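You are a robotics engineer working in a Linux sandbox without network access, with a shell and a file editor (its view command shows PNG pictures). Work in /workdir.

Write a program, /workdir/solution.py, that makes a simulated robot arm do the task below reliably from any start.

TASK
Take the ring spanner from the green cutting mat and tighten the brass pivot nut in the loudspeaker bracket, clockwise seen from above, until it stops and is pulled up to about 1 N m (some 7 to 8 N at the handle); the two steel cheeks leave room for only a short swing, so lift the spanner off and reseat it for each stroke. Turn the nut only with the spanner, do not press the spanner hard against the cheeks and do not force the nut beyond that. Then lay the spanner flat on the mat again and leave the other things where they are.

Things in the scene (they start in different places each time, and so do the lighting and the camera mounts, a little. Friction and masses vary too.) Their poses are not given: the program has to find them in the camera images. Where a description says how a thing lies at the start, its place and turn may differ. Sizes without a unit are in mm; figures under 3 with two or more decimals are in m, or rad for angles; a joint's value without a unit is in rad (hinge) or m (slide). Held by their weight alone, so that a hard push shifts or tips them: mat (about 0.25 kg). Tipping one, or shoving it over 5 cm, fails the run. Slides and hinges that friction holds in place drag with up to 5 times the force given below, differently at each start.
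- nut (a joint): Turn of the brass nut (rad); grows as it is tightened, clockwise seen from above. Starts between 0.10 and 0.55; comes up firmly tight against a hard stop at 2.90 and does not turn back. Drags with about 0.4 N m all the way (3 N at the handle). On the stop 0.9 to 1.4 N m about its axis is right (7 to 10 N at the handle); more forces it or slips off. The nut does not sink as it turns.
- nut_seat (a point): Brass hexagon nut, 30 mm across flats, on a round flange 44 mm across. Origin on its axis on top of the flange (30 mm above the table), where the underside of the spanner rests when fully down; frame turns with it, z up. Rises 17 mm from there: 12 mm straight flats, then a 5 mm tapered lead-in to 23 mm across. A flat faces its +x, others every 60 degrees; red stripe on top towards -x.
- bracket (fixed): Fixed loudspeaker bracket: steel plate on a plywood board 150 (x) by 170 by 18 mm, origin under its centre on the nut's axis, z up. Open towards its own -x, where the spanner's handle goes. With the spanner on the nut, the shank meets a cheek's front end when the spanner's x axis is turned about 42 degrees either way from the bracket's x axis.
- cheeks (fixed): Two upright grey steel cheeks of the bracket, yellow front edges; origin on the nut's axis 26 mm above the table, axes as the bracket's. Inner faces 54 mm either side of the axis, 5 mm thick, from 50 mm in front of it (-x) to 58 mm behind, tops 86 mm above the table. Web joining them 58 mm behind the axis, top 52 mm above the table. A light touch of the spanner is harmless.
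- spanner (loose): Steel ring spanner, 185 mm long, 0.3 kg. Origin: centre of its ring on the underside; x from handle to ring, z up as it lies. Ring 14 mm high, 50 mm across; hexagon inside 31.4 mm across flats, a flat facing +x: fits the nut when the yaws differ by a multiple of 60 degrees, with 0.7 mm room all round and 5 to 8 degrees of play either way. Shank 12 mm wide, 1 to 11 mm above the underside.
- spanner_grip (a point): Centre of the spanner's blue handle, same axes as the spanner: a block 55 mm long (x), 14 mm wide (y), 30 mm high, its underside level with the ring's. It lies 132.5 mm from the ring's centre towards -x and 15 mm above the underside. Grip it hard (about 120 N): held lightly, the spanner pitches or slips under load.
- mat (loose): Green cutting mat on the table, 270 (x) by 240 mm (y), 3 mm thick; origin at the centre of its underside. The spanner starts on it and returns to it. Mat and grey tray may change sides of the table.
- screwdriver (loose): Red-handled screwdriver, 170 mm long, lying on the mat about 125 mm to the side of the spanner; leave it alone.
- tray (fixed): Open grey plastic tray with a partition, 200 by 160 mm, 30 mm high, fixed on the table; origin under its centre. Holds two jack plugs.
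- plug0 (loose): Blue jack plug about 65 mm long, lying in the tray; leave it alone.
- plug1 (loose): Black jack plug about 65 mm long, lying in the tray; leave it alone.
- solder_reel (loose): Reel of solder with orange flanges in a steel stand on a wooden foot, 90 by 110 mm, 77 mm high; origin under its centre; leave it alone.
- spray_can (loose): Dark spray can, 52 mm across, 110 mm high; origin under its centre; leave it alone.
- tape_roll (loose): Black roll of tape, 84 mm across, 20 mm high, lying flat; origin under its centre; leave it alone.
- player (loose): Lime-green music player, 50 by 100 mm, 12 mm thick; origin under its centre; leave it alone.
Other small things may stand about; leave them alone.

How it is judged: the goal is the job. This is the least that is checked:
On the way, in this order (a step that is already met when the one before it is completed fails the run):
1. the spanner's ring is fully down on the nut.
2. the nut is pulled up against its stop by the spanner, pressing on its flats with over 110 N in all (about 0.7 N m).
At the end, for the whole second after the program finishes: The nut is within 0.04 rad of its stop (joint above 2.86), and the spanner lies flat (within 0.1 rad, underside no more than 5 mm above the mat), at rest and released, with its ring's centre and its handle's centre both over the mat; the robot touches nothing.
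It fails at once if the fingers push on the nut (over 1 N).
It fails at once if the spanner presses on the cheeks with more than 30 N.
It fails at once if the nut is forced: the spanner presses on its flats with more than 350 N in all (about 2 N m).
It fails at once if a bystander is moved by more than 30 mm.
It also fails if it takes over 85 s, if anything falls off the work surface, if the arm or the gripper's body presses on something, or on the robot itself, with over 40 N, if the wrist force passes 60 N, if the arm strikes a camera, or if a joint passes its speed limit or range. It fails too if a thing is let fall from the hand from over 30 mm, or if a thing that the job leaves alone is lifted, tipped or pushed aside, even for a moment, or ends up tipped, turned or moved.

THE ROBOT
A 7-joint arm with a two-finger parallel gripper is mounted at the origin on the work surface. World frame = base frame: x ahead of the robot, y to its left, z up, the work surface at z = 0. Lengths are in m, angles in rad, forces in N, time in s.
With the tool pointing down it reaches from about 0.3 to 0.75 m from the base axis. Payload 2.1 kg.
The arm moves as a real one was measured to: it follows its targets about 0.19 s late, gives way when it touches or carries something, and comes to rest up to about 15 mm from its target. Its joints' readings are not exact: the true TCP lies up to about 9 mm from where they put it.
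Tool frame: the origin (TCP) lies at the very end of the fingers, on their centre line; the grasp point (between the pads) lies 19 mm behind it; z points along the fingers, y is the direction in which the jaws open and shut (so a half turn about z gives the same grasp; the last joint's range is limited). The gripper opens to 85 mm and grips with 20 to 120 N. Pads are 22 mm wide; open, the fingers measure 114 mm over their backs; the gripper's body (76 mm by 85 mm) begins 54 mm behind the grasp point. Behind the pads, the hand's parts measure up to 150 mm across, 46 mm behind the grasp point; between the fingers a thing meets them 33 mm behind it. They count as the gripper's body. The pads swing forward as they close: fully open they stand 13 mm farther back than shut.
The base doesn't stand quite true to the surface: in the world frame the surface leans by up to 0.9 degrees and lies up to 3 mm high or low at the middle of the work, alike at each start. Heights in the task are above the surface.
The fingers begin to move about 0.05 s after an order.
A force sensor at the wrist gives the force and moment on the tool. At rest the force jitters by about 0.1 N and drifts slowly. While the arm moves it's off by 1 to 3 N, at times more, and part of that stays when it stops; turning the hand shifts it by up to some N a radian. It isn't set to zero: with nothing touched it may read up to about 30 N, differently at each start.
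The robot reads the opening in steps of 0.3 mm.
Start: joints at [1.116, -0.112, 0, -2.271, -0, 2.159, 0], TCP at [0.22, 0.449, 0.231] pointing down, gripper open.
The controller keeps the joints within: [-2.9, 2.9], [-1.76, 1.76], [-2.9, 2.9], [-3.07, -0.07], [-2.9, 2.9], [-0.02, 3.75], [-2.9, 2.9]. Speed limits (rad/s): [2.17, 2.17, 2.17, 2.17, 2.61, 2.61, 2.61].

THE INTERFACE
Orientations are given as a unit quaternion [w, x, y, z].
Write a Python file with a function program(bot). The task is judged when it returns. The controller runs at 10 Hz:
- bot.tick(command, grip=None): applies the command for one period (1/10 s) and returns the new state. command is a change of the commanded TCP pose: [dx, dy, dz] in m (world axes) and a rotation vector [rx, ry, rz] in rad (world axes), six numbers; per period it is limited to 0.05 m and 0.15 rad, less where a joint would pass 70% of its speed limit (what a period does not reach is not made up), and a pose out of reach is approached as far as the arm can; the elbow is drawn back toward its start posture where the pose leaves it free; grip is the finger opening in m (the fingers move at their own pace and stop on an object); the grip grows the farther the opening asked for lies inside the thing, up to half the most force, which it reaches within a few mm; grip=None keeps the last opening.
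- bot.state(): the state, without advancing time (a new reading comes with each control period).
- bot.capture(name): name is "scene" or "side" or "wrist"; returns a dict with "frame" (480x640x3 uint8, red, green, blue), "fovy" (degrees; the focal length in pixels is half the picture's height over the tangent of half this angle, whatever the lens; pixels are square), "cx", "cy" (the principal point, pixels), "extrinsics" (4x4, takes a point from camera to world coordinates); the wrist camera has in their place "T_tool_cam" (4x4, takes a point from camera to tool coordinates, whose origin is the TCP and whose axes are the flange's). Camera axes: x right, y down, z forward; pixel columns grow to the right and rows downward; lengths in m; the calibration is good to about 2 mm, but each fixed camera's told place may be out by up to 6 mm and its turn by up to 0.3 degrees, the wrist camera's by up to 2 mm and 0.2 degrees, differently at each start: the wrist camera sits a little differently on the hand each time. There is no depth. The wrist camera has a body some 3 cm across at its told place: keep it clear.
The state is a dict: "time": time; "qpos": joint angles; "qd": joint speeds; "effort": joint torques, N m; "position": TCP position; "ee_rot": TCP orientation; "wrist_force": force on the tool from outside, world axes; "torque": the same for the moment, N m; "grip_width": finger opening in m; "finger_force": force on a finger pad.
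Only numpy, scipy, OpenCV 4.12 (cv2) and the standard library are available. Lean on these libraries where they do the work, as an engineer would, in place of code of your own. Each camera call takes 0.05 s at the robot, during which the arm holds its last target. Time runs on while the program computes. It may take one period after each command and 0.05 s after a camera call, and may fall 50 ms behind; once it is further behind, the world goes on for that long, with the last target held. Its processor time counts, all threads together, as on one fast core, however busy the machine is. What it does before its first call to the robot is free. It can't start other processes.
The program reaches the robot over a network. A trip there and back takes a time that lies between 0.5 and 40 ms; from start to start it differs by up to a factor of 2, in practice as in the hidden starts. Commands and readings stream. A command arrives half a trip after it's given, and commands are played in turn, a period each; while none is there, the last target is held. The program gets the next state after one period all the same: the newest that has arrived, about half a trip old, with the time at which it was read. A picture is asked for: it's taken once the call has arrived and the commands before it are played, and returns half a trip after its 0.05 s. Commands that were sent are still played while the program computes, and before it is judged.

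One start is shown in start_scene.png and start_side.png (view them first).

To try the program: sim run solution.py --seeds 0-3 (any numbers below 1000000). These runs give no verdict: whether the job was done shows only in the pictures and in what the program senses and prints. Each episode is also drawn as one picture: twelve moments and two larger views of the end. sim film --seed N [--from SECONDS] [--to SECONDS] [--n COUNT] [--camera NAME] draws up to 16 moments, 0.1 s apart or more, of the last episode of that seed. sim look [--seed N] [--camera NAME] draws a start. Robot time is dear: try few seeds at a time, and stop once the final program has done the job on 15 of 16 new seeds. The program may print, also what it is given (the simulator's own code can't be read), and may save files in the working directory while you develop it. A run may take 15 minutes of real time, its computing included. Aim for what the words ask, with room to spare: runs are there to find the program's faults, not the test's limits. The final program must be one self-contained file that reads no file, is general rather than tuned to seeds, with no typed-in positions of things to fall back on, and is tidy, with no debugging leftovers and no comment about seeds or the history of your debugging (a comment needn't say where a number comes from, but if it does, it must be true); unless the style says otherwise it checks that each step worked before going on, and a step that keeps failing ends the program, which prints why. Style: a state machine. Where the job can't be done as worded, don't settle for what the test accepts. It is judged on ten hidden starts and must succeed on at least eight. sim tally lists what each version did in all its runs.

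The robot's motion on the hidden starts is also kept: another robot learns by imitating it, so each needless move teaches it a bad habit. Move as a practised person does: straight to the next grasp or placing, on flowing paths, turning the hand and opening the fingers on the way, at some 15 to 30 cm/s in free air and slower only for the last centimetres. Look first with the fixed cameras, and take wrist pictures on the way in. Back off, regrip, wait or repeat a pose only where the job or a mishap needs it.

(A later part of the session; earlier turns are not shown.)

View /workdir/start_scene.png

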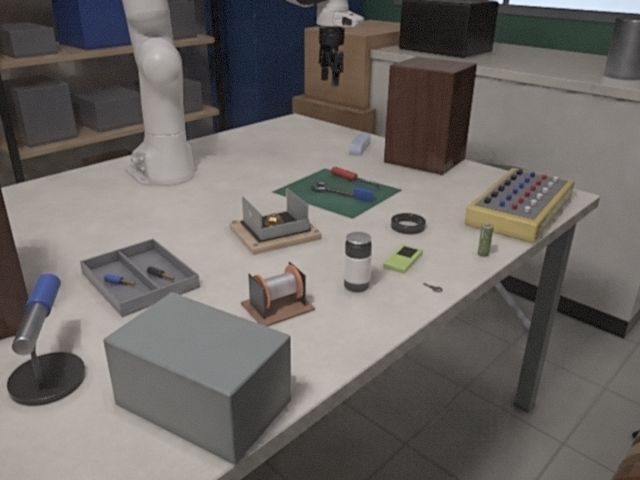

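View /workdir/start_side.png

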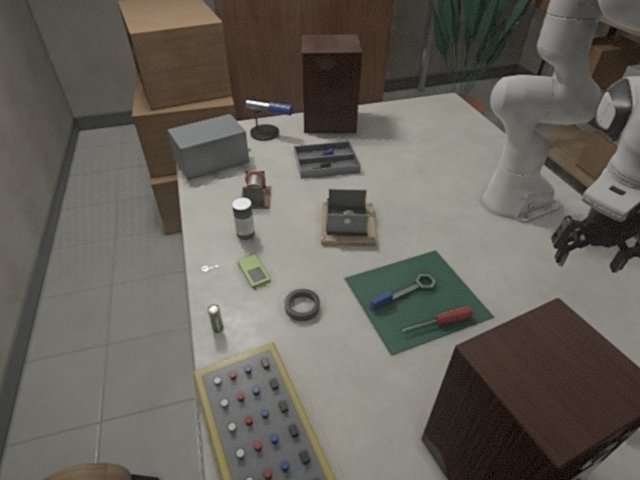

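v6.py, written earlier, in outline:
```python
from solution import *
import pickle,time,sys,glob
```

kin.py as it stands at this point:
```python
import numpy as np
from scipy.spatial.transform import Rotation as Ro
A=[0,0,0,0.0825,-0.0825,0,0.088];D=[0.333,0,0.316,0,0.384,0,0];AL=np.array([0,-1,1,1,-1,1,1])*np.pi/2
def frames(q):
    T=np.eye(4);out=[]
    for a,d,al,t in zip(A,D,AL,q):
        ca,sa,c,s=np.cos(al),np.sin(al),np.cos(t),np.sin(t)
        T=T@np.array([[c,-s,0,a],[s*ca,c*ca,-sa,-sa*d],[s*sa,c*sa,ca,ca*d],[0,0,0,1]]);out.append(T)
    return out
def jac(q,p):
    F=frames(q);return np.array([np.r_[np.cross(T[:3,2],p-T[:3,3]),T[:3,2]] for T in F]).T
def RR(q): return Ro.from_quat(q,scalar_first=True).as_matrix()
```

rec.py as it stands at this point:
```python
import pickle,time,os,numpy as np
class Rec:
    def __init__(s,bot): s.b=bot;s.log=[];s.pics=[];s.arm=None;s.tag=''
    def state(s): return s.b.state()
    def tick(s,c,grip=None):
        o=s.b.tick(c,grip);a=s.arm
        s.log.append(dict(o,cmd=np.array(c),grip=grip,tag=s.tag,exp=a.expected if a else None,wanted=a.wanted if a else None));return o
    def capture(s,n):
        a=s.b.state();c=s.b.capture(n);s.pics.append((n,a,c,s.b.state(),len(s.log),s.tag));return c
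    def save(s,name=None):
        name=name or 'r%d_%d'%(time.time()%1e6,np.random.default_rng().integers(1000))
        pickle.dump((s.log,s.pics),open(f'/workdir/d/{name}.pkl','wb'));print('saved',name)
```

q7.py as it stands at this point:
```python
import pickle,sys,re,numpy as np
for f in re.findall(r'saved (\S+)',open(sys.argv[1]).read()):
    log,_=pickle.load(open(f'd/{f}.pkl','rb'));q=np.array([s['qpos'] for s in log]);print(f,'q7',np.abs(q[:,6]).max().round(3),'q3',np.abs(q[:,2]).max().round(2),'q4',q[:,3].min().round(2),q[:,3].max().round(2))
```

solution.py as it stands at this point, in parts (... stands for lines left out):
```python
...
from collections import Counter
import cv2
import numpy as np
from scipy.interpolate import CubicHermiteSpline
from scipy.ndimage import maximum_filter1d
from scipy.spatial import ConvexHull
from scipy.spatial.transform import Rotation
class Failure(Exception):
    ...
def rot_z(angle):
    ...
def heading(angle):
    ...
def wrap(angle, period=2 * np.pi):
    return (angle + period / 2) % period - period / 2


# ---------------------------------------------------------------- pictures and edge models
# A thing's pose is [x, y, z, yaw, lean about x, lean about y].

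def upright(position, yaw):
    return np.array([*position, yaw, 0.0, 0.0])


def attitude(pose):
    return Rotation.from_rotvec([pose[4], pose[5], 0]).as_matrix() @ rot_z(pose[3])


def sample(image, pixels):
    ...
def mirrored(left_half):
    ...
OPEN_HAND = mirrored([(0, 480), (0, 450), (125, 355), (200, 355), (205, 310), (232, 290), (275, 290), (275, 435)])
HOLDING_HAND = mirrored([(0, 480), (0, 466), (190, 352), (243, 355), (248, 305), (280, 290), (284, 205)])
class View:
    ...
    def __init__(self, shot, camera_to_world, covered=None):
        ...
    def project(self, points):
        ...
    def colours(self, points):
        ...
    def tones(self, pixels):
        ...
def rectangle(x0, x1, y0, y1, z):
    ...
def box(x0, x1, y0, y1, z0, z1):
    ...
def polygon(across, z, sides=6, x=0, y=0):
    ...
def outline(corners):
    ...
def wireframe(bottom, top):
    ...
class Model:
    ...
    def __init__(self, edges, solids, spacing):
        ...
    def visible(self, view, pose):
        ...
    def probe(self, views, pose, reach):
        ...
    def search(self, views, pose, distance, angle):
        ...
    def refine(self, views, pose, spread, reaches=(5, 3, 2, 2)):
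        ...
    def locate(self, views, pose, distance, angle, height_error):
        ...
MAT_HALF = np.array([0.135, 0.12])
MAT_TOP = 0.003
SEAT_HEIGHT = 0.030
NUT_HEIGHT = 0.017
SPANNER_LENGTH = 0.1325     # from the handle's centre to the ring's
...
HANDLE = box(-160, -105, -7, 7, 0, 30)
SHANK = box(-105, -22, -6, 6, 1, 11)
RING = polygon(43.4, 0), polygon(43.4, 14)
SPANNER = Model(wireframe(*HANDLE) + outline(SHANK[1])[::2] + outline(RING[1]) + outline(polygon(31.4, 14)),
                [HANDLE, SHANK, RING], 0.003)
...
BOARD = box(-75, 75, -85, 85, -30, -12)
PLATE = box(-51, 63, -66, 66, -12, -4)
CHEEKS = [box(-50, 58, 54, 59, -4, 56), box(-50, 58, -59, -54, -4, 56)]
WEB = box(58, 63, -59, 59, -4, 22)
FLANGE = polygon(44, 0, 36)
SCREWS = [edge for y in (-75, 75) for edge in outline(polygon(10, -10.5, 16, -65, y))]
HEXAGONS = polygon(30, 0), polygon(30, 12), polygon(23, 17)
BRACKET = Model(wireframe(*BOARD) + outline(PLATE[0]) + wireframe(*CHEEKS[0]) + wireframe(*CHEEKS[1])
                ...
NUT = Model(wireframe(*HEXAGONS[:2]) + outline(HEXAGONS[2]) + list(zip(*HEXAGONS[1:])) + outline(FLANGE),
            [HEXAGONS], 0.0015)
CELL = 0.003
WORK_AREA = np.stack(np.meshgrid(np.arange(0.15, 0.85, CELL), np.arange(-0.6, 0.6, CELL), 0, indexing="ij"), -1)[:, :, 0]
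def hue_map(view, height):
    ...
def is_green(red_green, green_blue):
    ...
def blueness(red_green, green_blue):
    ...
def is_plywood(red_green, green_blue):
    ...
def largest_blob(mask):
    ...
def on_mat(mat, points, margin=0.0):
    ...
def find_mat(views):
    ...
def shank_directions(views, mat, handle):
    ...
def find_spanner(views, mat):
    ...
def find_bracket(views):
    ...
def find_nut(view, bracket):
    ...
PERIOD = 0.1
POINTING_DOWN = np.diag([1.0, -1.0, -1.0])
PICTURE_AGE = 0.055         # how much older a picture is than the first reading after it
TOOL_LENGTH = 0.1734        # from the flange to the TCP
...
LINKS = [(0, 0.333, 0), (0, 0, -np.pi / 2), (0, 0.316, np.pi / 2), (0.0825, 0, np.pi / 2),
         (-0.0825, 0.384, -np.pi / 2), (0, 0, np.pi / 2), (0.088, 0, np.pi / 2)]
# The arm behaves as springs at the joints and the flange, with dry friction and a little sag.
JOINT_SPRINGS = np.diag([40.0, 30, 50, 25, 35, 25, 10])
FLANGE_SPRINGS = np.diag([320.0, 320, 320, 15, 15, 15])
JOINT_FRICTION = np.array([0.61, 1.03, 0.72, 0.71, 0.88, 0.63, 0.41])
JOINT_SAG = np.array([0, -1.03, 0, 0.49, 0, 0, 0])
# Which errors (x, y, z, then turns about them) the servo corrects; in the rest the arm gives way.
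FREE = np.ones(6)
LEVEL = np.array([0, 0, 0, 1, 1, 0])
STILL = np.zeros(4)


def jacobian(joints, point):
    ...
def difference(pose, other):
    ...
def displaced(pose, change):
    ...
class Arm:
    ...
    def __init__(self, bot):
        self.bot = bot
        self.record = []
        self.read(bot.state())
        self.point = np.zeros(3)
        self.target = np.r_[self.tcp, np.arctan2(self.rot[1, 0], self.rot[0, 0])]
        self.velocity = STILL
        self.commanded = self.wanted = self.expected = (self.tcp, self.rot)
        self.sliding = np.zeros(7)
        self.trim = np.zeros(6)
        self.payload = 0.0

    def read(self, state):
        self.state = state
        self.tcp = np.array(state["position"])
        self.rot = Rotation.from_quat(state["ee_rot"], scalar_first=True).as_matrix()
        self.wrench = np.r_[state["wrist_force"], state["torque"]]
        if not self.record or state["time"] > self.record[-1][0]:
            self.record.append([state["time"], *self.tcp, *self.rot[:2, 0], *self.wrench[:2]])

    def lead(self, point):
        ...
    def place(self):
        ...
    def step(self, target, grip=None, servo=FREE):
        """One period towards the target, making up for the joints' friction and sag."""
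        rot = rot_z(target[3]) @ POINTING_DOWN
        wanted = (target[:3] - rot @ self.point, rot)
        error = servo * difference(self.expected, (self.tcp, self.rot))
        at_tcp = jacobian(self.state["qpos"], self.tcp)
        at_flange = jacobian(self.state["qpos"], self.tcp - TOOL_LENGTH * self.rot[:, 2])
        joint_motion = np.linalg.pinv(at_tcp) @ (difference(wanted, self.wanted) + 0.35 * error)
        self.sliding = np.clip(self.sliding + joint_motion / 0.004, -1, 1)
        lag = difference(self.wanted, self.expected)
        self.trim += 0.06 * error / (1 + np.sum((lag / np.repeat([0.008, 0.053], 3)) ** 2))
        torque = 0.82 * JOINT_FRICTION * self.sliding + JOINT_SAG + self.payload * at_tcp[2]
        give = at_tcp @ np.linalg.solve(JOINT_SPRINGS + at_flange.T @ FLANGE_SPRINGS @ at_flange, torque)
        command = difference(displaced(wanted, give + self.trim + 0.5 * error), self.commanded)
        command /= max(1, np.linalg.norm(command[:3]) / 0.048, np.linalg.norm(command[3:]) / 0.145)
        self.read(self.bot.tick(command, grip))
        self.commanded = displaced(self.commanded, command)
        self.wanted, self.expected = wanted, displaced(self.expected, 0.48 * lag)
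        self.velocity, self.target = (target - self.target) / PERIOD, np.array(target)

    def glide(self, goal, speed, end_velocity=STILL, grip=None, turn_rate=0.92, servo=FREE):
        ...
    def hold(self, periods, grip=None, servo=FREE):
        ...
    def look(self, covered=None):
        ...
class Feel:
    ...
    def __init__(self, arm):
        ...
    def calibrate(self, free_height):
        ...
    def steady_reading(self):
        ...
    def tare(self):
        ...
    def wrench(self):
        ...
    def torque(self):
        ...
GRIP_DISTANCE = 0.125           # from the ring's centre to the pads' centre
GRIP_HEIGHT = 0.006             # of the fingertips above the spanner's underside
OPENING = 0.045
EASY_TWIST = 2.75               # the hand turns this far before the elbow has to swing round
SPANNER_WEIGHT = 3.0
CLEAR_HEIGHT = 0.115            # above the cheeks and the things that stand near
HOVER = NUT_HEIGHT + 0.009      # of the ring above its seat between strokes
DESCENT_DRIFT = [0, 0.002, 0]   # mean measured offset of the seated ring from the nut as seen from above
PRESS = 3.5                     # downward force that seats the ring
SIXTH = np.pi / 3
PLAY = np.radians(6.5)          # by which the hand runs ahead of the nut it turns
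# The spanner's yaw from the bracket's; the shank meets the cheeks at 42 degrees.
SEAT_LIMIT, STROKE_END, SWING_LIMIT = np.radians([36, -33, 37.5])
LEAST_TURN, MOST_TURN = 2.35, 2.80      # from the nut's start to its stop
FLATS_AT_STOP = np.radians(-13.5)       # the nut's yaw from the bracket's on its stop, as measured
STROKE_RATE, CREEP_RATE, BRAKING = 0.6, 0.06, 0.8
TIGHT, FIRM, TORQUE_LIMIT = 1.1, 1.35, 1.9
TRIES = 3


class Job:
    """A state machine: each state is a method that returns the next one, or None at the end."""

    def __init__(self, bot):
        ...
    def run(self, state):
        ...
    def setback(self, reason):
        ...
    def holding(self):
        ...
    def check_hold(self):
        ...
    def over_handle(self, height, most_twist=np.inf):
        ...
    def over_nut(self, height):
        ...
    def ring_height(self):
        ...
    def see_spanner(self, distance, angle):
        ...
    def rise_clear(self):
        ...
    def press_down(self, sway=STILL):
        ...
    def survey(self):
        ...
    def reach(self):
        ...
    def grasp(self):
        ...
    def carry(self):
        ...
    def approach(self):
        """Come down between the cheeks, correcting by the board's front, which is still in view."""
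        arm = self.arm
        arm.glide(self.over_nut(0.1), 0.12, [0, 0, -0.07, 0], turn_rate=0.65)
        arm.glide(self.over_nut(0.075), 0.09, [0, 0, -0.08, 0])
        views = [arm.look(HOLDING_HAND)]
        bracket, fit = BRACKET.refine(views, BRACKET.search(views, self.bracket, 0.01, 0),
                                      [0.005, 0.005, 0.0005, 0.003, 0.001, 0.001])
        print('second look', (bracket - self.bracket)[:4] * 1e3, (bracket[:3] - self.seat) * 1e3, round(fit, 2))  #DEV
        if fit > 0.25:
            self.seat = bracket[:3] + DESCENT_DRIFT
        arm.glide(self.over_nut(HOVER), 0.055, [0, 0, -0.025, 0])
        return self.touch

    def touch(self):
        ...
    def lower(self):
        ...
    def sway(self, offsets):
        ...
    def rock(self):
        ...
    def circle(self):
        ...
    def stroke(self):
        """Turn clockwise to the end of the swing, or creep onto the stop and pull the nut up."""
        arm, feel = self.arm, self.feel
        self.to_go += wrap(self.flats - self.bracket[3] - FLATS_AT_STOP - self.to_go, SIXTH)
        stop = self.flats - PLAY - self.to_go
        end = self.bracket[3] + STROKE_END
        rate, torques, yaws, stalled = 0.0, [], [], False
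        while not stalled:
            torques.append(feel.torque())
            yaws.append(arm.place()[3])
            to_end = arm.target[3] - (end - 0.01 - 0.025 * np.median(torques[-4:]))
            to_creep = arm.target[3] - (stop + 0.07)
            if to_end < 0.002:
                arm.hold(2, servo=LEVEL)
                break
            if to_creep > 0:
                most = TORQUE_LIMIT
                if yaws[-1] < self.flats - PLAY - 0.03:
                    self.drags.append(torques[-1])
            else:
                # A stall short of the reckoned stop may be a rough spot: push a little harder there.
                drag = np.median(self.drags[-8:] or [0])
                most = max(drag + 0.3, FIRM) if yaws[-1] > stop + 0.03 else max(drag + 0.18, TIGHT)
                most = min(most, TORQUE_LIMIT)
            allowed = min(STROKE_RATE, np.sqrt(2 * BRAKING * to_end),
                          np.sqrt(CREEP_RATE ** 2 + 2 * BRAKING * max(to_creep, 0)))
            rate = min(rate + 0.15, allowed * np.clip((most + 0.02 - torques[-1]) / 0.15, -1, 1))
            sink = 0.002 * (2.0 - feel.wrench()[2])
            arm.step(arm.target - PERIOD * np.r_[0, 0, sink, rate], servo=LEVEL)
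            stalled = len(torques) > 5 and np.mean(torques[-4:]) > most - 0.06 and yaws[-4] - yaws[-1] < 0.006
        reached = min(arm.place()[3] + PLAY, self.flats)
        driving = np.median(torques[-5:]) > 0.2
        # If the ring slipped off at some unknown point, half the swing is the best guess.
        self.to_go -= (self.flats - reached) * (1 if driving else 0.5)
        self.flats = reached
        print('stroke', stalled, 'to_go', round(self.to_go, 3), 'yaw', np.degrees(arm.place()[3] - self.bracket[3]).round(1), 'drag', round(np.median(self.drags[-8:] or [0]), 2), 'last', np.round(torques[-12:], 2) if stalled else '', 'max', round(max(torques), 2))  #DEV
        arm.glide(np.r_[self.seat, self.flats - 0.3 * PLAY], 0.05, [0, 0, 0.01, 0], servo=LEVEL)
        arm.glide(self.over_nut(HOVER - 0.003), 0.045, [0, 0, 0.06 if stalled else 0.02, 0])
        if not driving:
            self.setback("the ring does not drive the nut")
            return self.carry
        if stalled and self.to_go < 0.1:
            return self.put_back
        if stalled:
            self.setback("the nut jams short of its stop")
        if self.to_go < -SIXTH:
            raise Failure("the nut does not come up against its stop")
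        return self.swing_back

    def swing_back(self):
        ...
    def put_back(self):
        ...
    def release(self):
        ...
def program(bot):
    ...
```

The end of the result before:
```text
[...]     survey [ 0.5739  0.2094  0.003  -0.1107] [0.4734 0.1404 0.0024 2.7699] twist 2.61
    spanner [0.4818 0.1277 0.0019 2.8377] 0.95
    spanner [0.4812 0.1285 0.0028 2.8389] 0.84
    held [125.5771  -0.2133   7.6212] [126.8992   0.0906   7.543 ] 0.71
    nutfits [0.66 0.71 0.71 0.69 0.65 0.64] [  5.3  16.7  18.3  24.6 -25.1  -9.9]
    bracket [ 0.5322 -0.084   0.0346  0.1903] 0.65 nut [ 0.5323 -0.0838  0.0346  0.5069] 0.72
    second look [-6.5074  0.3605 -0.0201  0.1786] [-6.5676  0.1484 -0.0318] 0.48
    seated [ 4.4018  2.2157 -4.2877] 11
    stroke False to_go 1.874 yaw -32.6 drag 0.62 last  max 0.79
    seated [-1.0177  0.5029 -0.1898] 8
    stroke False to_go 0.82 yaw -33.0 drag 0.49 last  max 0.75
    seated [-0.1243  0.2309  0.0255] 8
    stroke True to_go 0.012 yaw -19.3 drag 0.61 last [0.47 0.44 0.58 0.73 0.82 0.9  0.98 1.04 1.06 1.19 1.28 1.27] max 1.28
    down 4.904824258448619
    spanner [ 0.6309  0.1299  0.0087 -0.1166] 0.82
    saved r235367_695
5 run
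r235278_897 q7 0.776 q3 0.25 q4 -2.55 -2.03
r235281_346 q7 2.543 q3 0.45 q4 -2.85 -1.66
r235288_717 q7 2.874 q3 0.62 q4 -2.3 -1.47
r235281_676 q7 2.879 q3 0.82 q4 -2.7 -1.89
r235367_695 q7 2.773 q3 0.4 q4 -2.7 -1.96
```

```bash
cd /workdir; cat > ev.py <<'E'
import re,sys,pickle,io,contextlib,os
from solution import *
from v6 import draw
from kin import RR
np.set_printoptions(precision=1,suppress=True,linewidth=220)
def view(p,cov,age=PICTURE_AGE):
    _,a,c,b,_,_=p;pa=(a['position'],RR(a['ee_rot']));pb=(b['position'],RR(b['ee_rot']));T=np.eye(4)
    T[:3,3],T[:3,:3]=displaced(pa,(1-age/(b['time']-a['time']))*difference(pb,pa));return View(c,T@c['T_tool_cam'],cov)
def runs(files):
  for fn in files:
    for blk in open(fn).read().split('\nseed '):
      m=re.search(r'saved (\S+)',blk)
      if not m: continue
      log,pics=pickle.load(open(f'd/{m[1]}.pkl','rb'));arr=lambda t:np.array(t.split(),float)
      pt=arr(re.search(r'held \[.*?\] \[(.*?)\]',blk)[1])/1e3;b0=arr(re.search(r'bracket \[np.*?\] \[(.*?)\]',blk)[1])
      k=[i for i in range(1,len(log)) if log[i]['tag']=='stroke' and log[i-1]['tag']=='lower'][0];s=log[k-1]
      yield re.search(r'(\d+): ran',blk)[1],log,{p[5]:p for p in pics},b0,s['position']+RR(s['ee_rot'])@pt
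if __name__=='__main__':
  out=[]
  for seed,log,P,b0,seat in runs(sys.argv[1:]):
    v1,v2=view(P['carry'],HOLDING_HAND),view(P['approach'],HOLDING_HAND);p=P['carry']
    b,f=BRACKET.locate([v1],b0,.015,.06,.004);bf,_=BRACKET.refine([v1],b,[.05,.05,.05,.5,.008,.008])
    r=[]
    for zs in (.0005,.003):
        c,g=BRACKET.refine([v2],BRACKET.search([v2],b,.01,0),[.005,.005,zs,.003,.001,.001]);r.append((seat-c[:3])*1e3)
    print(seed,'v',(p[3]['position']-p[1]['position'])/(p[3]['time']-p[1]['time'])*1e3,'eye',(v1.eye-b[:3])@rot_z(b[3])*1e3,'look1',(seat-b[:3])*1e3,(seat-bf[:3])*1e3,'look2',*r,'seatz %.1f'%(seat[2]*1e3))
    if seed in('124','105','103','106'):out+=[draw(v1,BRACKET,b,2,150),draw(v2,BRACKET,c,2,150)]
  cv2.imwrite('d/z.png',np.vstack([np.hstack(out[:3]),np.hstack(out[3:6]),np.hstack(out[5:8])]))
E
python3 ev.py o1.txt o3.txt
```

View /workdir/d/z.png

```text
5 v [  1.5  60.7 -17.8] eye [-143.1  -91.2  282.3] look1 [1.7 4.7 0.1] [ 1.8  4.8 -0.2] look2 [0.2 2.9 0.1] [0.  2.9 0.3] seatz 31.8
6 v [ 42.4  74.8 -18.1] eye [-151.6  -84.9  279.2] look1 [ 1.   3.4 -0.1] [ 1.4  3.8 -0.9] look2 [-0.5  0.9 -0.1] [-0.6  0.9  0.2] seatz 35.5
7 v [  9.4 -61.9 -19.9] eye [-155.6  100.2  281.6] look1 [-3.1  5.6  0.3] [-3.1  5.3 -0.3] look2 [-0.2  3.   0.3] [ 0.2  2.9 -0.4] seatz 35.4
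8 v [ 2.1 50.4 -9.5] eye [-135.9  -92.7  279.4] look1 [2.3 5.1 0.7] [2.4 5.5 0.2] look2 [1.  2.5 0.7] [0.9 2.5 1.1] seatz 32.9
9 v [  5.5  72.6 -13.8] eye [-146.3  -78.1  279.3] look1 [1.4 3.4 1.1] [1.6 3.8 0.2] look2 [1.1 2.9 1.1] [1.1 2.8 1.2] seatz 33.5
10 v [  4.7 -53.  -12.2] eye [-153.4  107.4  276.7] look1 [-0.   4.8 -2.8] [ 0.2  4.4 -3.7] look2 [ 2.2  2.3 -2.8] [ 2.3  2.3 -2.8] seatz 33.1
102 v [ -17.8 -138.4  -18.4] eye [-145.2  107.2  284.3] look1 [-4.7  5.  -2.2] [-4.9  5.3 -1.8] look2 [-1.4  2.9 -2.2] [-1.8  3.  -1.5] seatz 31.4
103 v [   0.5 -108.7  -20.9] eye [-149.3  109.2  277.6] look1 [-3.2  4.3 -2.4] [-1.6  2.6 -5.6] look2 [ 2.3  3.8 -2.4] [ 2.1  3.7 -1.8] seatz 29.2
105 v [   2.8 -106.6  -19.8] eye [-151.6  108.5  280.4] look1 [-3.1  5.5 -2.8] [-3.   5.3 -3. ] look2 [ 1.6  4.7 -2.8] [ 2.3  4.8 -1.8] seatz 33.4
106 v [-18.7 112.2 -20. ] eye [-142.4 -101.2  282.5] look1 [3.1 6.8 0.2] [3.1 6.9 0. ] look2 [1.  2.9 0.2] [ 1.3  2.9 -0.4] seatz 32.7
124 v [ -0.9 -52.2 -19.5] eye [-146.4  110.1  280.5] look1 [-2.1  4.6 -4.3] [-2.1  4.7 -4.4] look2 [ 4.4  4.2 -4.3] [ 3.8  4.3 -3.1] seatz 30.3
```

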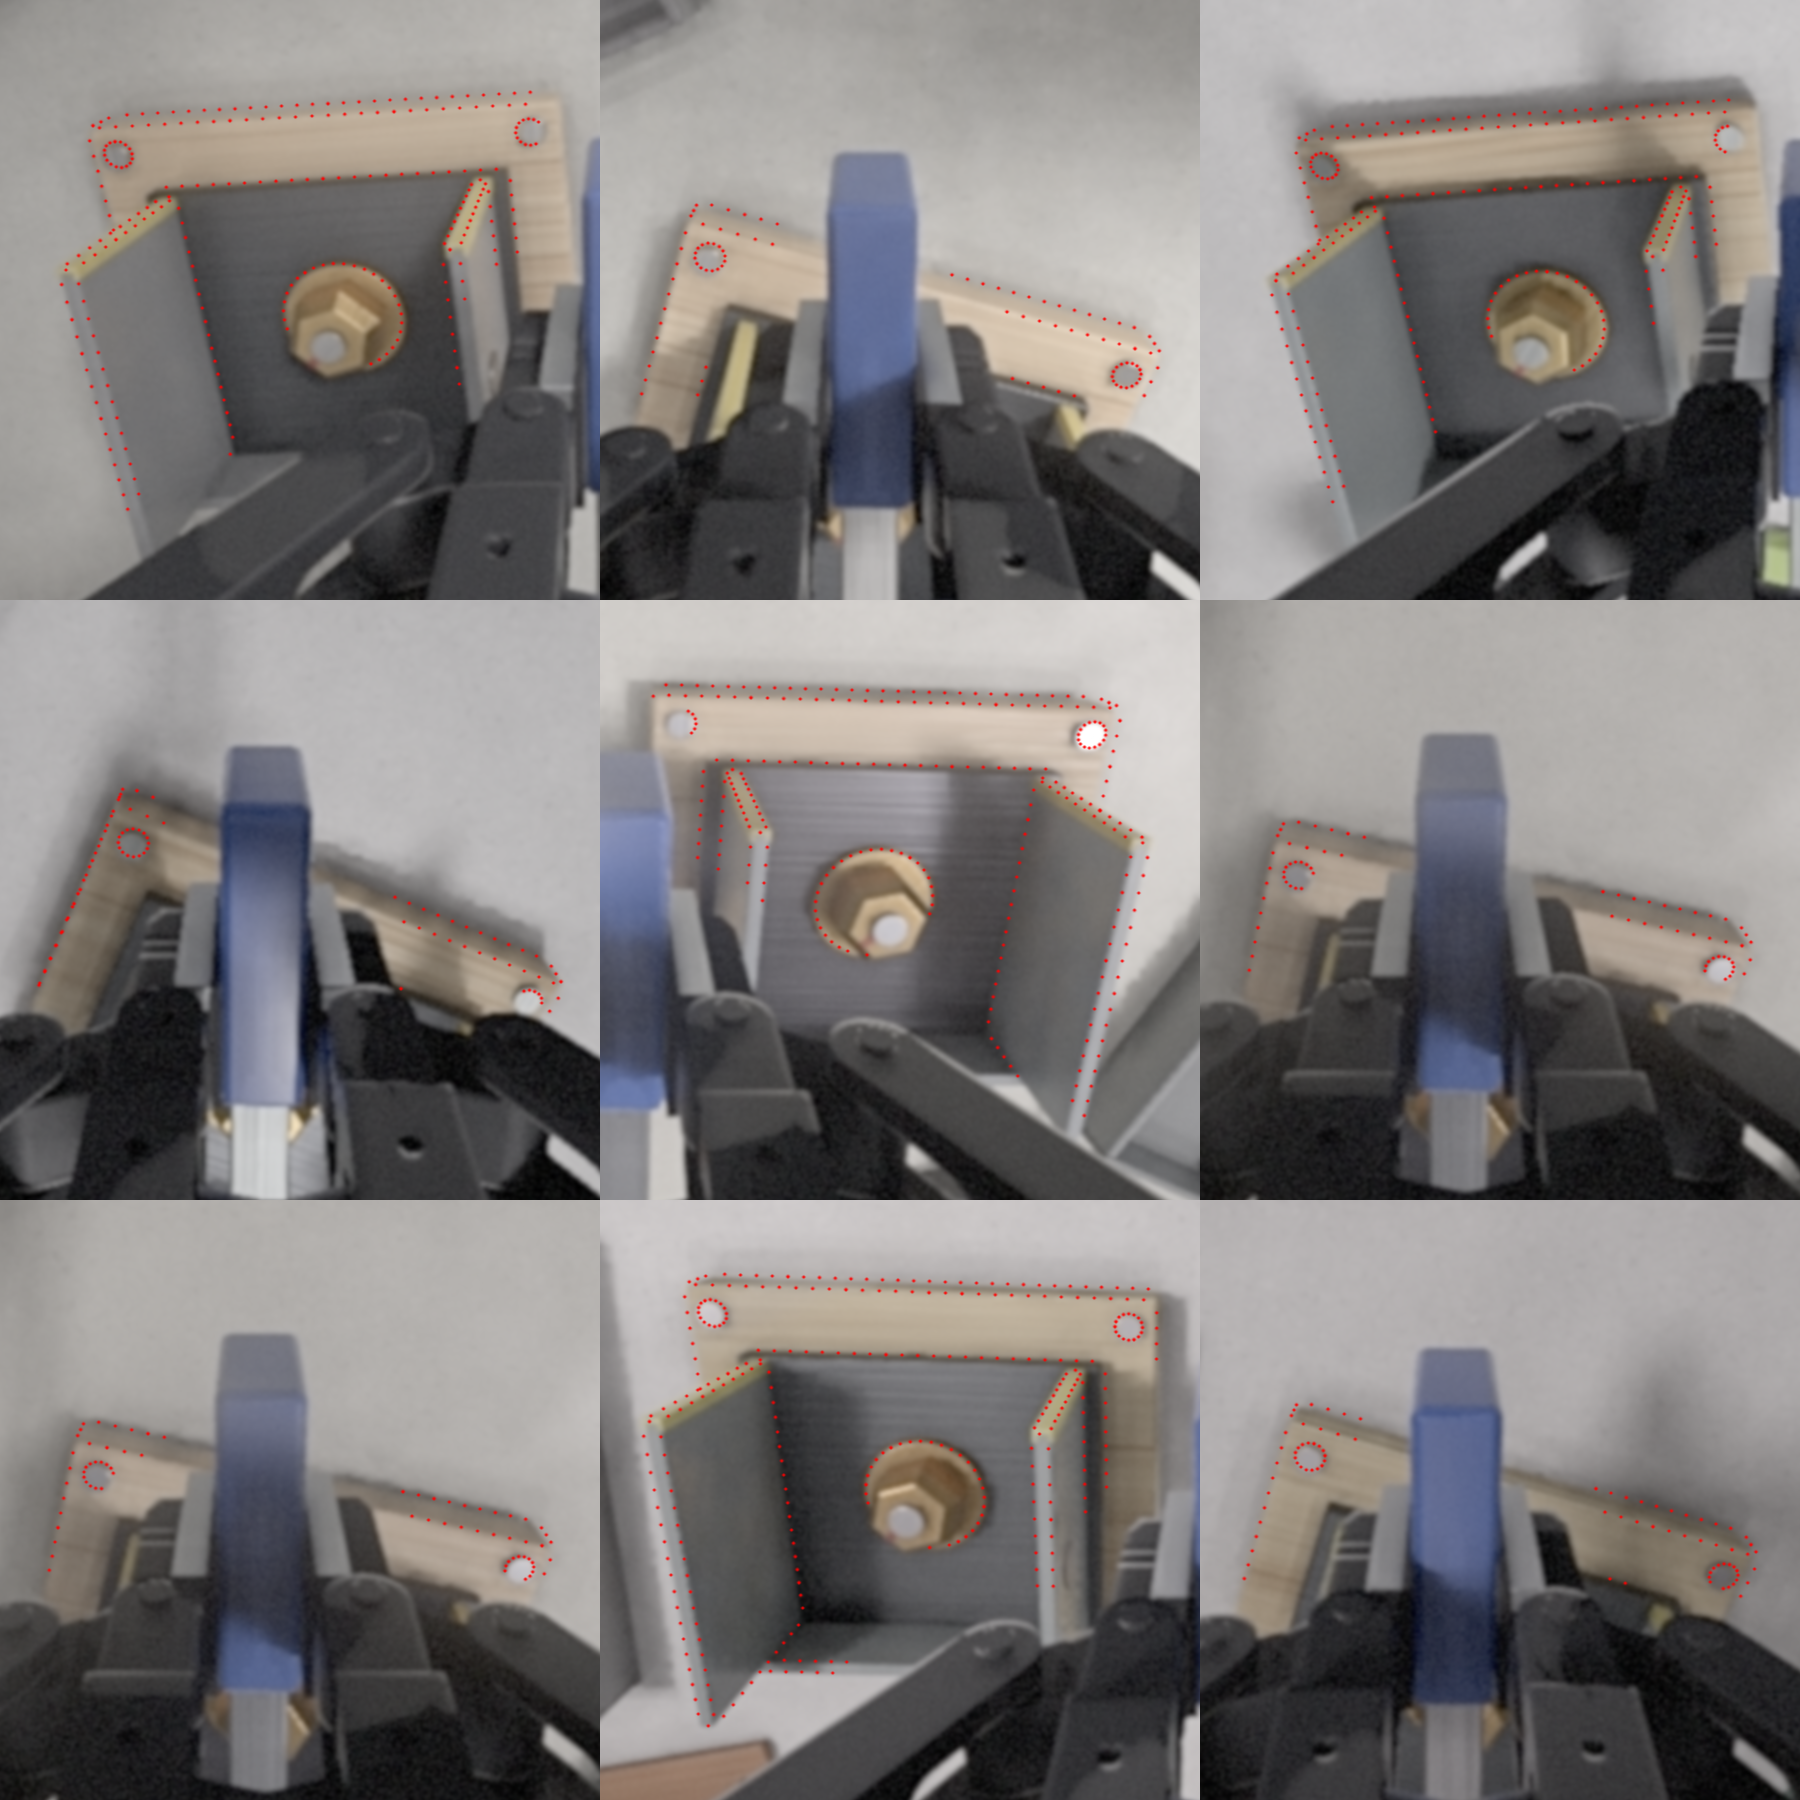

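```bash
cd /workdir; cat > ba1.py <<'E'
from ev import *
from kin import frames
def qat(p): a,b=p[1],p[3];return a['qpos']+(1-PICTURE_AGE/(b['time']-a['time']))*(b['qpos']-a['qpos'])
R=[]
names=[m for f in ('o1.txt','o3.txt') for m in re.findall(r'saved (\S+)',open(f).read())]+['r234640_262','r234621_952','r234651_195','r234636_980']
for f in names:
    log,pics=pickle.load(open(f'd/{f}.pkl','rb'));obs=[]
    with contextlib.redirect_stdout(io.StringIO()):
        V=[View(c[2],np.array(c[2]['extrinsics'])) for c in pics[:2]];m=find_mat(V);s=find_spanner(V,m);b=find_bracket(V)
    fixed=(s.copy(),b.copy())
    def add(kind,p,v,pose,pt):
        obs.append((kind,qat(p),np.array(p[2]['T_tool_cam']),pt,(pose[:3]+attitude(pose)@pt-v.eye)@v.rot,heading(pose[3])@v.rot))
    for p in pics[2:]:
        if p[5]=='reach':
            v=view(p,OPEN_HAND);s,_=SPANNER.locate([v],s,.018,.14,.01);add('s',p,v,s,np.array([-.08,0,.015]))
        if p[5]=='grasp':
            v=view(p,None);a=p[1];Rr=RR(a['ee_rot']);y=np.arctan2(Rr[1,0],Rr[0,0]);g=upright([*(a['position']+.125*heading(y))[:2],s[2]],y)
            h,_=SPANNER.refine([v],g,[.003,.003,.0005,.001,.001,.001],(9,5,3,2));add('h',p,v,h,np.array([-.1325,0,.03]))
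        if p[5]=='carry':
            v=view(p,HOLDING_HAND);b,_=BRACKET.locate([v],b,.015,.06,.006);add('b',p,v,b,np.array([-.03,0,0]))
        if p[5]=='approach':
            v=view(p,HOLDING_HAND);c,_=BRACKET.refine([v],BRACKET.search([v],b,.01,0),[.005,.005,.004,.01,.001,.001]);add('c',p,v,c,np.array([-.065,0,-.01]))
    seats=[log[i-1]['qpos'] for i in range(1,len(log)) if log[i]['tag']=='stroke' and log[i-1]['tag']=='lower']
    R.append((obs,seats,fixed))
pickle.dump(R,open('d/ba.pkl','wb'))
E
cat > ba2.py <<'E'
import pickle,sys
from solution import *
from kin import frames
from scipy.optimize import least_squares
from scipy.sparse import lil_matrix
np.set_printoptions(precision=1,suppress=True,linewidth=220)
R=pickle.load(open('d/ba.pkl','rb'))
def tool(q):
    T=frames(q)[-1].copy();T[:3,3]+=T[:3,2]*.2804;return T
def res_run(g,x,run,det=False):
    obs,seats,fixed=run;dq=g[:7];dC=np.eye(4);dC[:3,:3]=Rotation.from_rotvec(x[3:6]).as_matrix();dC[:3,3]=x[:3]
    pl=lambda p:g[7]+g[8]*(p[0]-.55)+g[9]*p[1]
    P={}
    for k,f,d,h in (('s',fixed[0],x[6:9],.003),('b',fixed[1],x[9:12],.03)):
        p=f[:2]+d[:2];P[k]=np.array([*p,pl(p)+h,f[3]+d[2],g[9],-g[8]])
    P['c']=P['b'];r=[x[:3]/.0012,x[3:6]/.002,x[[6,7,9,10]]/.006,x[[8,11]]/.03];D=[]
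    for k,q,C,pt,pc,hc in obs:
        T=tool(q+dq);W=T@C@dC
        if k=='h':
            ring=(P['s'][:3]-T[:3,3])@T[:3,:3];ring[1]=0;r.append([((C@dC)@[*pc,1])[1]/.0005]);continue
        e=(P[k][:3]+attitude(P[k])@pt-W[:3,3])@W[:3,:3]-pc;u=pc/np.linalg.norm(pc);h=W[:3,:3]@hc
        r+=[(e-u*(e@u)*.5)/.0007,[wrap(np.arctan2(h[1],h[0])-P[k][3])/(.012 if k=='c' else .005)]];D.append(W[:3,:3]@e*1e3)
    for q in seats[:2]:
        T=tool(q+dq);e=T[:3,3]+T[:3,:3]@ring-P['b'][:3];r.append(e/[.0008,.0008,.0015]);D.append(e*1e3)
    return np.array(D) if det else np.concatenate(r)
def solve(sig):
    f=lambda z:np.concatenate([z[:7]/sig]+[res_run(z[:10],z[10+12*i:22+12*i],r) for i,r in enumerate(R)])
    z=np.zeros(10+12*len(R));n=(len(f(z))-7)//len(R);S=lil_matrix((len(f(z)),len(z)));S[:,:10]=1
    for i in range(len(R)):S[7+n*i:7+n*i+n,10+12*i:22+12*i]=1
    from scipy.optimize._numdiff import approx_derivative,group_columns
    G=group_columns(S)
    for it in range(5):
        J=approx_derivative(f,z,method='2-point',abs_step=1e-6,sparsity=(S,G)).toarray();r=f(z);z-=np.linalg.lstsq(J,r,rcond=None)[0]
    print('cost',(f(z)**2).sum(),len(r),'g',z[:10]*1e3,'sd',np.sqrt(np.diag(np.linalg.inv(J.T@J))[:10])*1e3)
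    D=np.array([res_run(z[:10],z[10+12*i:22+12*i],r,True) for i,r in enumerate(R)]);print('mean',D.mean(0).ravel(),'\nsd  ',D.std(0).ravel());X=z[10:].reshape(-1,12)*1e3;print(X.mean(0),X.std(0))
solve(1e-6);solve(.015)
E
OMP_NUM_THREADS=1 python3 ba1.py && OMP_NUM_THREADS=1 python3 ba2.py
```

```text
cost 716.7416505546739 532 g [ 0.  -0.   0.  -0.   0.  -0.   0.   3.  16.8 -1.1] sd [0.  0.  0.  0.  0.  0.  0.  0.4 1.7 0.7]
mean [ 0.3  0.7  0.8  0.6 -0.5  1.  -0.7  1.4 -0.7  0.6  0.4 -0.6 -0.1  1.2 -0.6 -0.5  0.6 -0.9] 
sd   [0.9 0.5 2.  0.5 0.5 1.  1.8 0.7 1.  1.1 0.6 1.1 0.7 0.3 1.4 0.8 0.2 1.5]
[ 0.6 -1.6 -0.5  1.4  2.   1.2  4.9 -5.8  5.9  3.8 -4.4 18.4] [ 0.7  0.7  1.   0.8  0.7  1.1  3.9  6.9 34.4  4.   4.9 10.1]
cost 208.18146797674427 532 g [ 2.8 -2.8  1.6 -9.4 17.1 -0.2  6.1  0.7 12.1  1.6] sd [3.1 2.3 2.2 2.2 1.1 1.8 2.6 1.  2.2 0.7]
mean [ 0.3 -0.1  0.9  0.5 -0.   0.5  0.2  0.2 -0.4  0.2 -0.  -0.7  0.  -0.3 -0.8  0.1  0.2 -0.6] 
sd   [0.6 0.4 1.9 0.4 0.4 0.9 0.5 0.4 0.8 0.5 0.3 1.2 0.3 0.3 0.6 0.3 0.2 0.6]
[ 0.3 -0.1 -0.   0.1 -0.1  0.1  0.9  0.7 -7.8  1.8 -0.7  3.8] [ 0.7  0.5  0.8  0.6  0.5  0.3  3.9  5.4 34.4  3.8  4.7  9.9]
```

```bash
cd /workdir; python3 - <<'E'
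s=open('solution.py').read()
def rep(a,b):
    global s
    assert a in s,a
    s=s.replace(a,b)
rep(" + DESCENT_DRIFT","")
rep("DESCENT_DRIFT = [0, 0.002, 0]   # mean measured offset of the seated ring from the nut as seen from above\n","")
rep('''
def upright(position, yaw):
    return np.array([*position, yaw, 0.0, 0.0])
''','''SURFACE_LEAN = (0.0016, -0.012)     # calibrated from wrist pictures


def lying(position, yaw):
    return np.array([*position, yaw, *SURFACE_LEAN])
''')
s=s.replace("upright(","lying(")
rep("# Which errors","# True joint angles less their readings, calibrated from wrist pictures and seatings.\nJOINT_OFFSETS = np.array([2.8, -2.8, 1.6, -9.4, 17.1, -0.2, 6.1]) / 1000\n# Which errors")
rep("""        self.commanded = self.wanted = self.expected = (self.tcp, self.rot)
""","""        self.wanted = self.expected = (self.tcp, self.rot)
        self.commanded = displaced(self.wanted, -self.misreading)
""")
rep("""        self.tcp = np.array(state["position"])
        self.rot = Rotation.from_quat(state["ee_rot"], scalar_first=True).as_matrix()
""","""        told = np.array(state["position"]), Rotation.from_quat(state["ee_rot"], scalar_first=True).as_matrix()
        self.misreading = jacobian(state["qpos"], told[0]) @ JOINT_OFFSETS
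        self.tcp, self.rot = displaced(told, self.misreading)
""")
rep("give + self.trim + 0.5 * error)","give - self.misreading + self.trim + 0.5 * error)")
rep("most = max(drag + 0.3, FIRM) if yaws[-1] > stop + 0.03 else max(drag + 0.18, TIGHT)","most = max(drag + 0.25, FIRM) if yaws[-1] > stop + 0.04 else max(drag + 0.16, TIGHT)")
rep("1.1, 1.35, 1.9","1.1, 1.3, 1.9")
rep("[0.005, 0.005, 0.0005, 0.003, 0.001, 0.001]","[0.005, 0.005, 0.001, 0.003, 0.001, 0.001]")
open('solution.py','w').write(s)
E
cat > inj.py <<'E'
import sys;sys.path.insert(0,'/workdir')
import numpy as np, solution as S
from rec import Rec
np.set_printoptions(precision=4,suppress=True,linewidth=200)
swing=S.Job.swing_back;n=[0]
def swing_back(self):
    n[0]+=1
    if n[0]==1: self.seat=self.seat+[0.005,-0.004,0];print('INJECT 6.4 mm')
    if n[0]==2: self.flats-=np.radians(13);print('INJECT -13 deg')
    return swing(self)
S.Job.swing_back=swing_back
def program(bot):
    bot=Rec(bot)
    try: S.program(bot)
    finally: bot.save()
E
sim run inj.py --seeds 124,105 > o4.txt; grep -v -e drawn -e 'np.float' -e printed o4.txt
```

```text
seed 124: ran (47.51 s, 0.29 s of it while the program computed)
  peaks (forces smoothed over 0.04 s; joint_speed as a share of its limit): {'wrist_N': 6.39, 'joint_speed': 0.6}
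    spannerfits [0.64, 0.17]
    survey [ 0.5739  0.2094  0.003  -0.1107] [0.473  0.1386 0.0024 2.8087] twist 2.64
    spanner [0.4782 0.1345 0.0028 2.8232] 0.98
    spanner [0.4778 0.1342 0.0025 2.8264] 0.95
    held [125.4236   0.0397   7.4173] [125.2498   0.5829   7.4369] 0.68
    nutfits [0.68 0.72 0.72 0.71 0.66 0.66] [  7.   16.2  17.   23.9 -24.6  -7.7]
    bracket [ 0.5258 -0.0796  0.0299  0.176 ] 0.79 nut [ 0.5259 -0.0792  0.0299  0.4692] 0.75
    second look [-1.1883  1.6526 -0.0148  0.0879] [-1.2917  1.2901 -0.0281] 0.72
    seated [ 1.4883  0.219  -0.8332] 8
    stroke False to_go 1.864 yaw -33.2 drag 0.52 last  max 0.78
    INJECT 6.4 mm
    stuck 16.540171336348603
    stuck 16.420902270480365
    seated [-5.5074  3.0921 -0.2829] 9
    stroke False to_go 0.82 yaw -33.0 drag 0.48 last  max 0.87
    INJECT -13 deg
    stuck 12.501891407257364
    seated [-0.1501  0.8422  0.0839] 4
    stroke True to_go 0.01 yaw -19.4 drag 0.66 last [0.52 0.47 0.63 0.74 0.81 0.92 0.99 1.06 1.15 1.24 1.25 1.24] max 1.25
    down 2.685484010466384
    spanner [ 0.6337  0.1317  0.0051 -0.1138] 0.85
    saved r235578_648
seed 105: ran (49.68 s, 0.28 s of it while the program computed)
  peaks (forces smoothed over 0.04 s; joint_speed as a share of its limit): {'wrist_N': 7.22, 'joint_speed': 0.53}
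    spannerfits [0.65, 0.32]
    survey [0.584  0.3104 0.003  0.0935] [ 0.5087  0.2297  0.0041 -2.7111] twist -3.14
    spanner [ 0.5159  0.232   0.0037 -2.7047] 0.92
    spanner [ 0.5146  0.2308  0.0032 -2.7016] 0.97
    held [125.0125  -0.0129   7.4379] [125.4061  -1.3839   7.4671] 0.73
    nutfits [0.66 0.71 0.73 0.73 0.67 0.67] [ -1.9  18.1  23.6  24.4 -23.   -7.1]
    bracket [ 0.6502 -0.0131  0.0326  0.0064] 0.7 nut [ 0.6504 -0.0129  0.0326  0.4229] 0.74
    second look [-0.5416  0.0436 -0.0252  0.3135] [-0.7405 -0.1313 -0.0454] 0.8
    seated [ 1.0331  1.4051 -1.9693] 8
    stroke False to_go 1.866 yaw -33.1 drag 1.09 last  max 1.14
    INJECT 6.4 mm
    stuck 16.17722667595232
    stuck 16.05697400201926
    seated [-5.3625  2.5857 -0.289 ] 5
    stroke False to_go 0.827 yaw -32.6 drag 1.07 last  max 1.18
    INJECT -13 deg
    stuck 12.319926362193891
    seated [-0.3416  0.9112  0.1338] 5
    stroke True to_go 0.015 yaw -19.1 drag 1.0 last [1.03 1.05 1.04 1.09 1.08 1.04 1.05 1.05 1.13 1.22 1.26 1.29] max 1.29
    down 2.4712465864995528
    spanner [0.6556 0.2651 0.0065 0.0962] 0.89
    saved r235587_62
2 run
```

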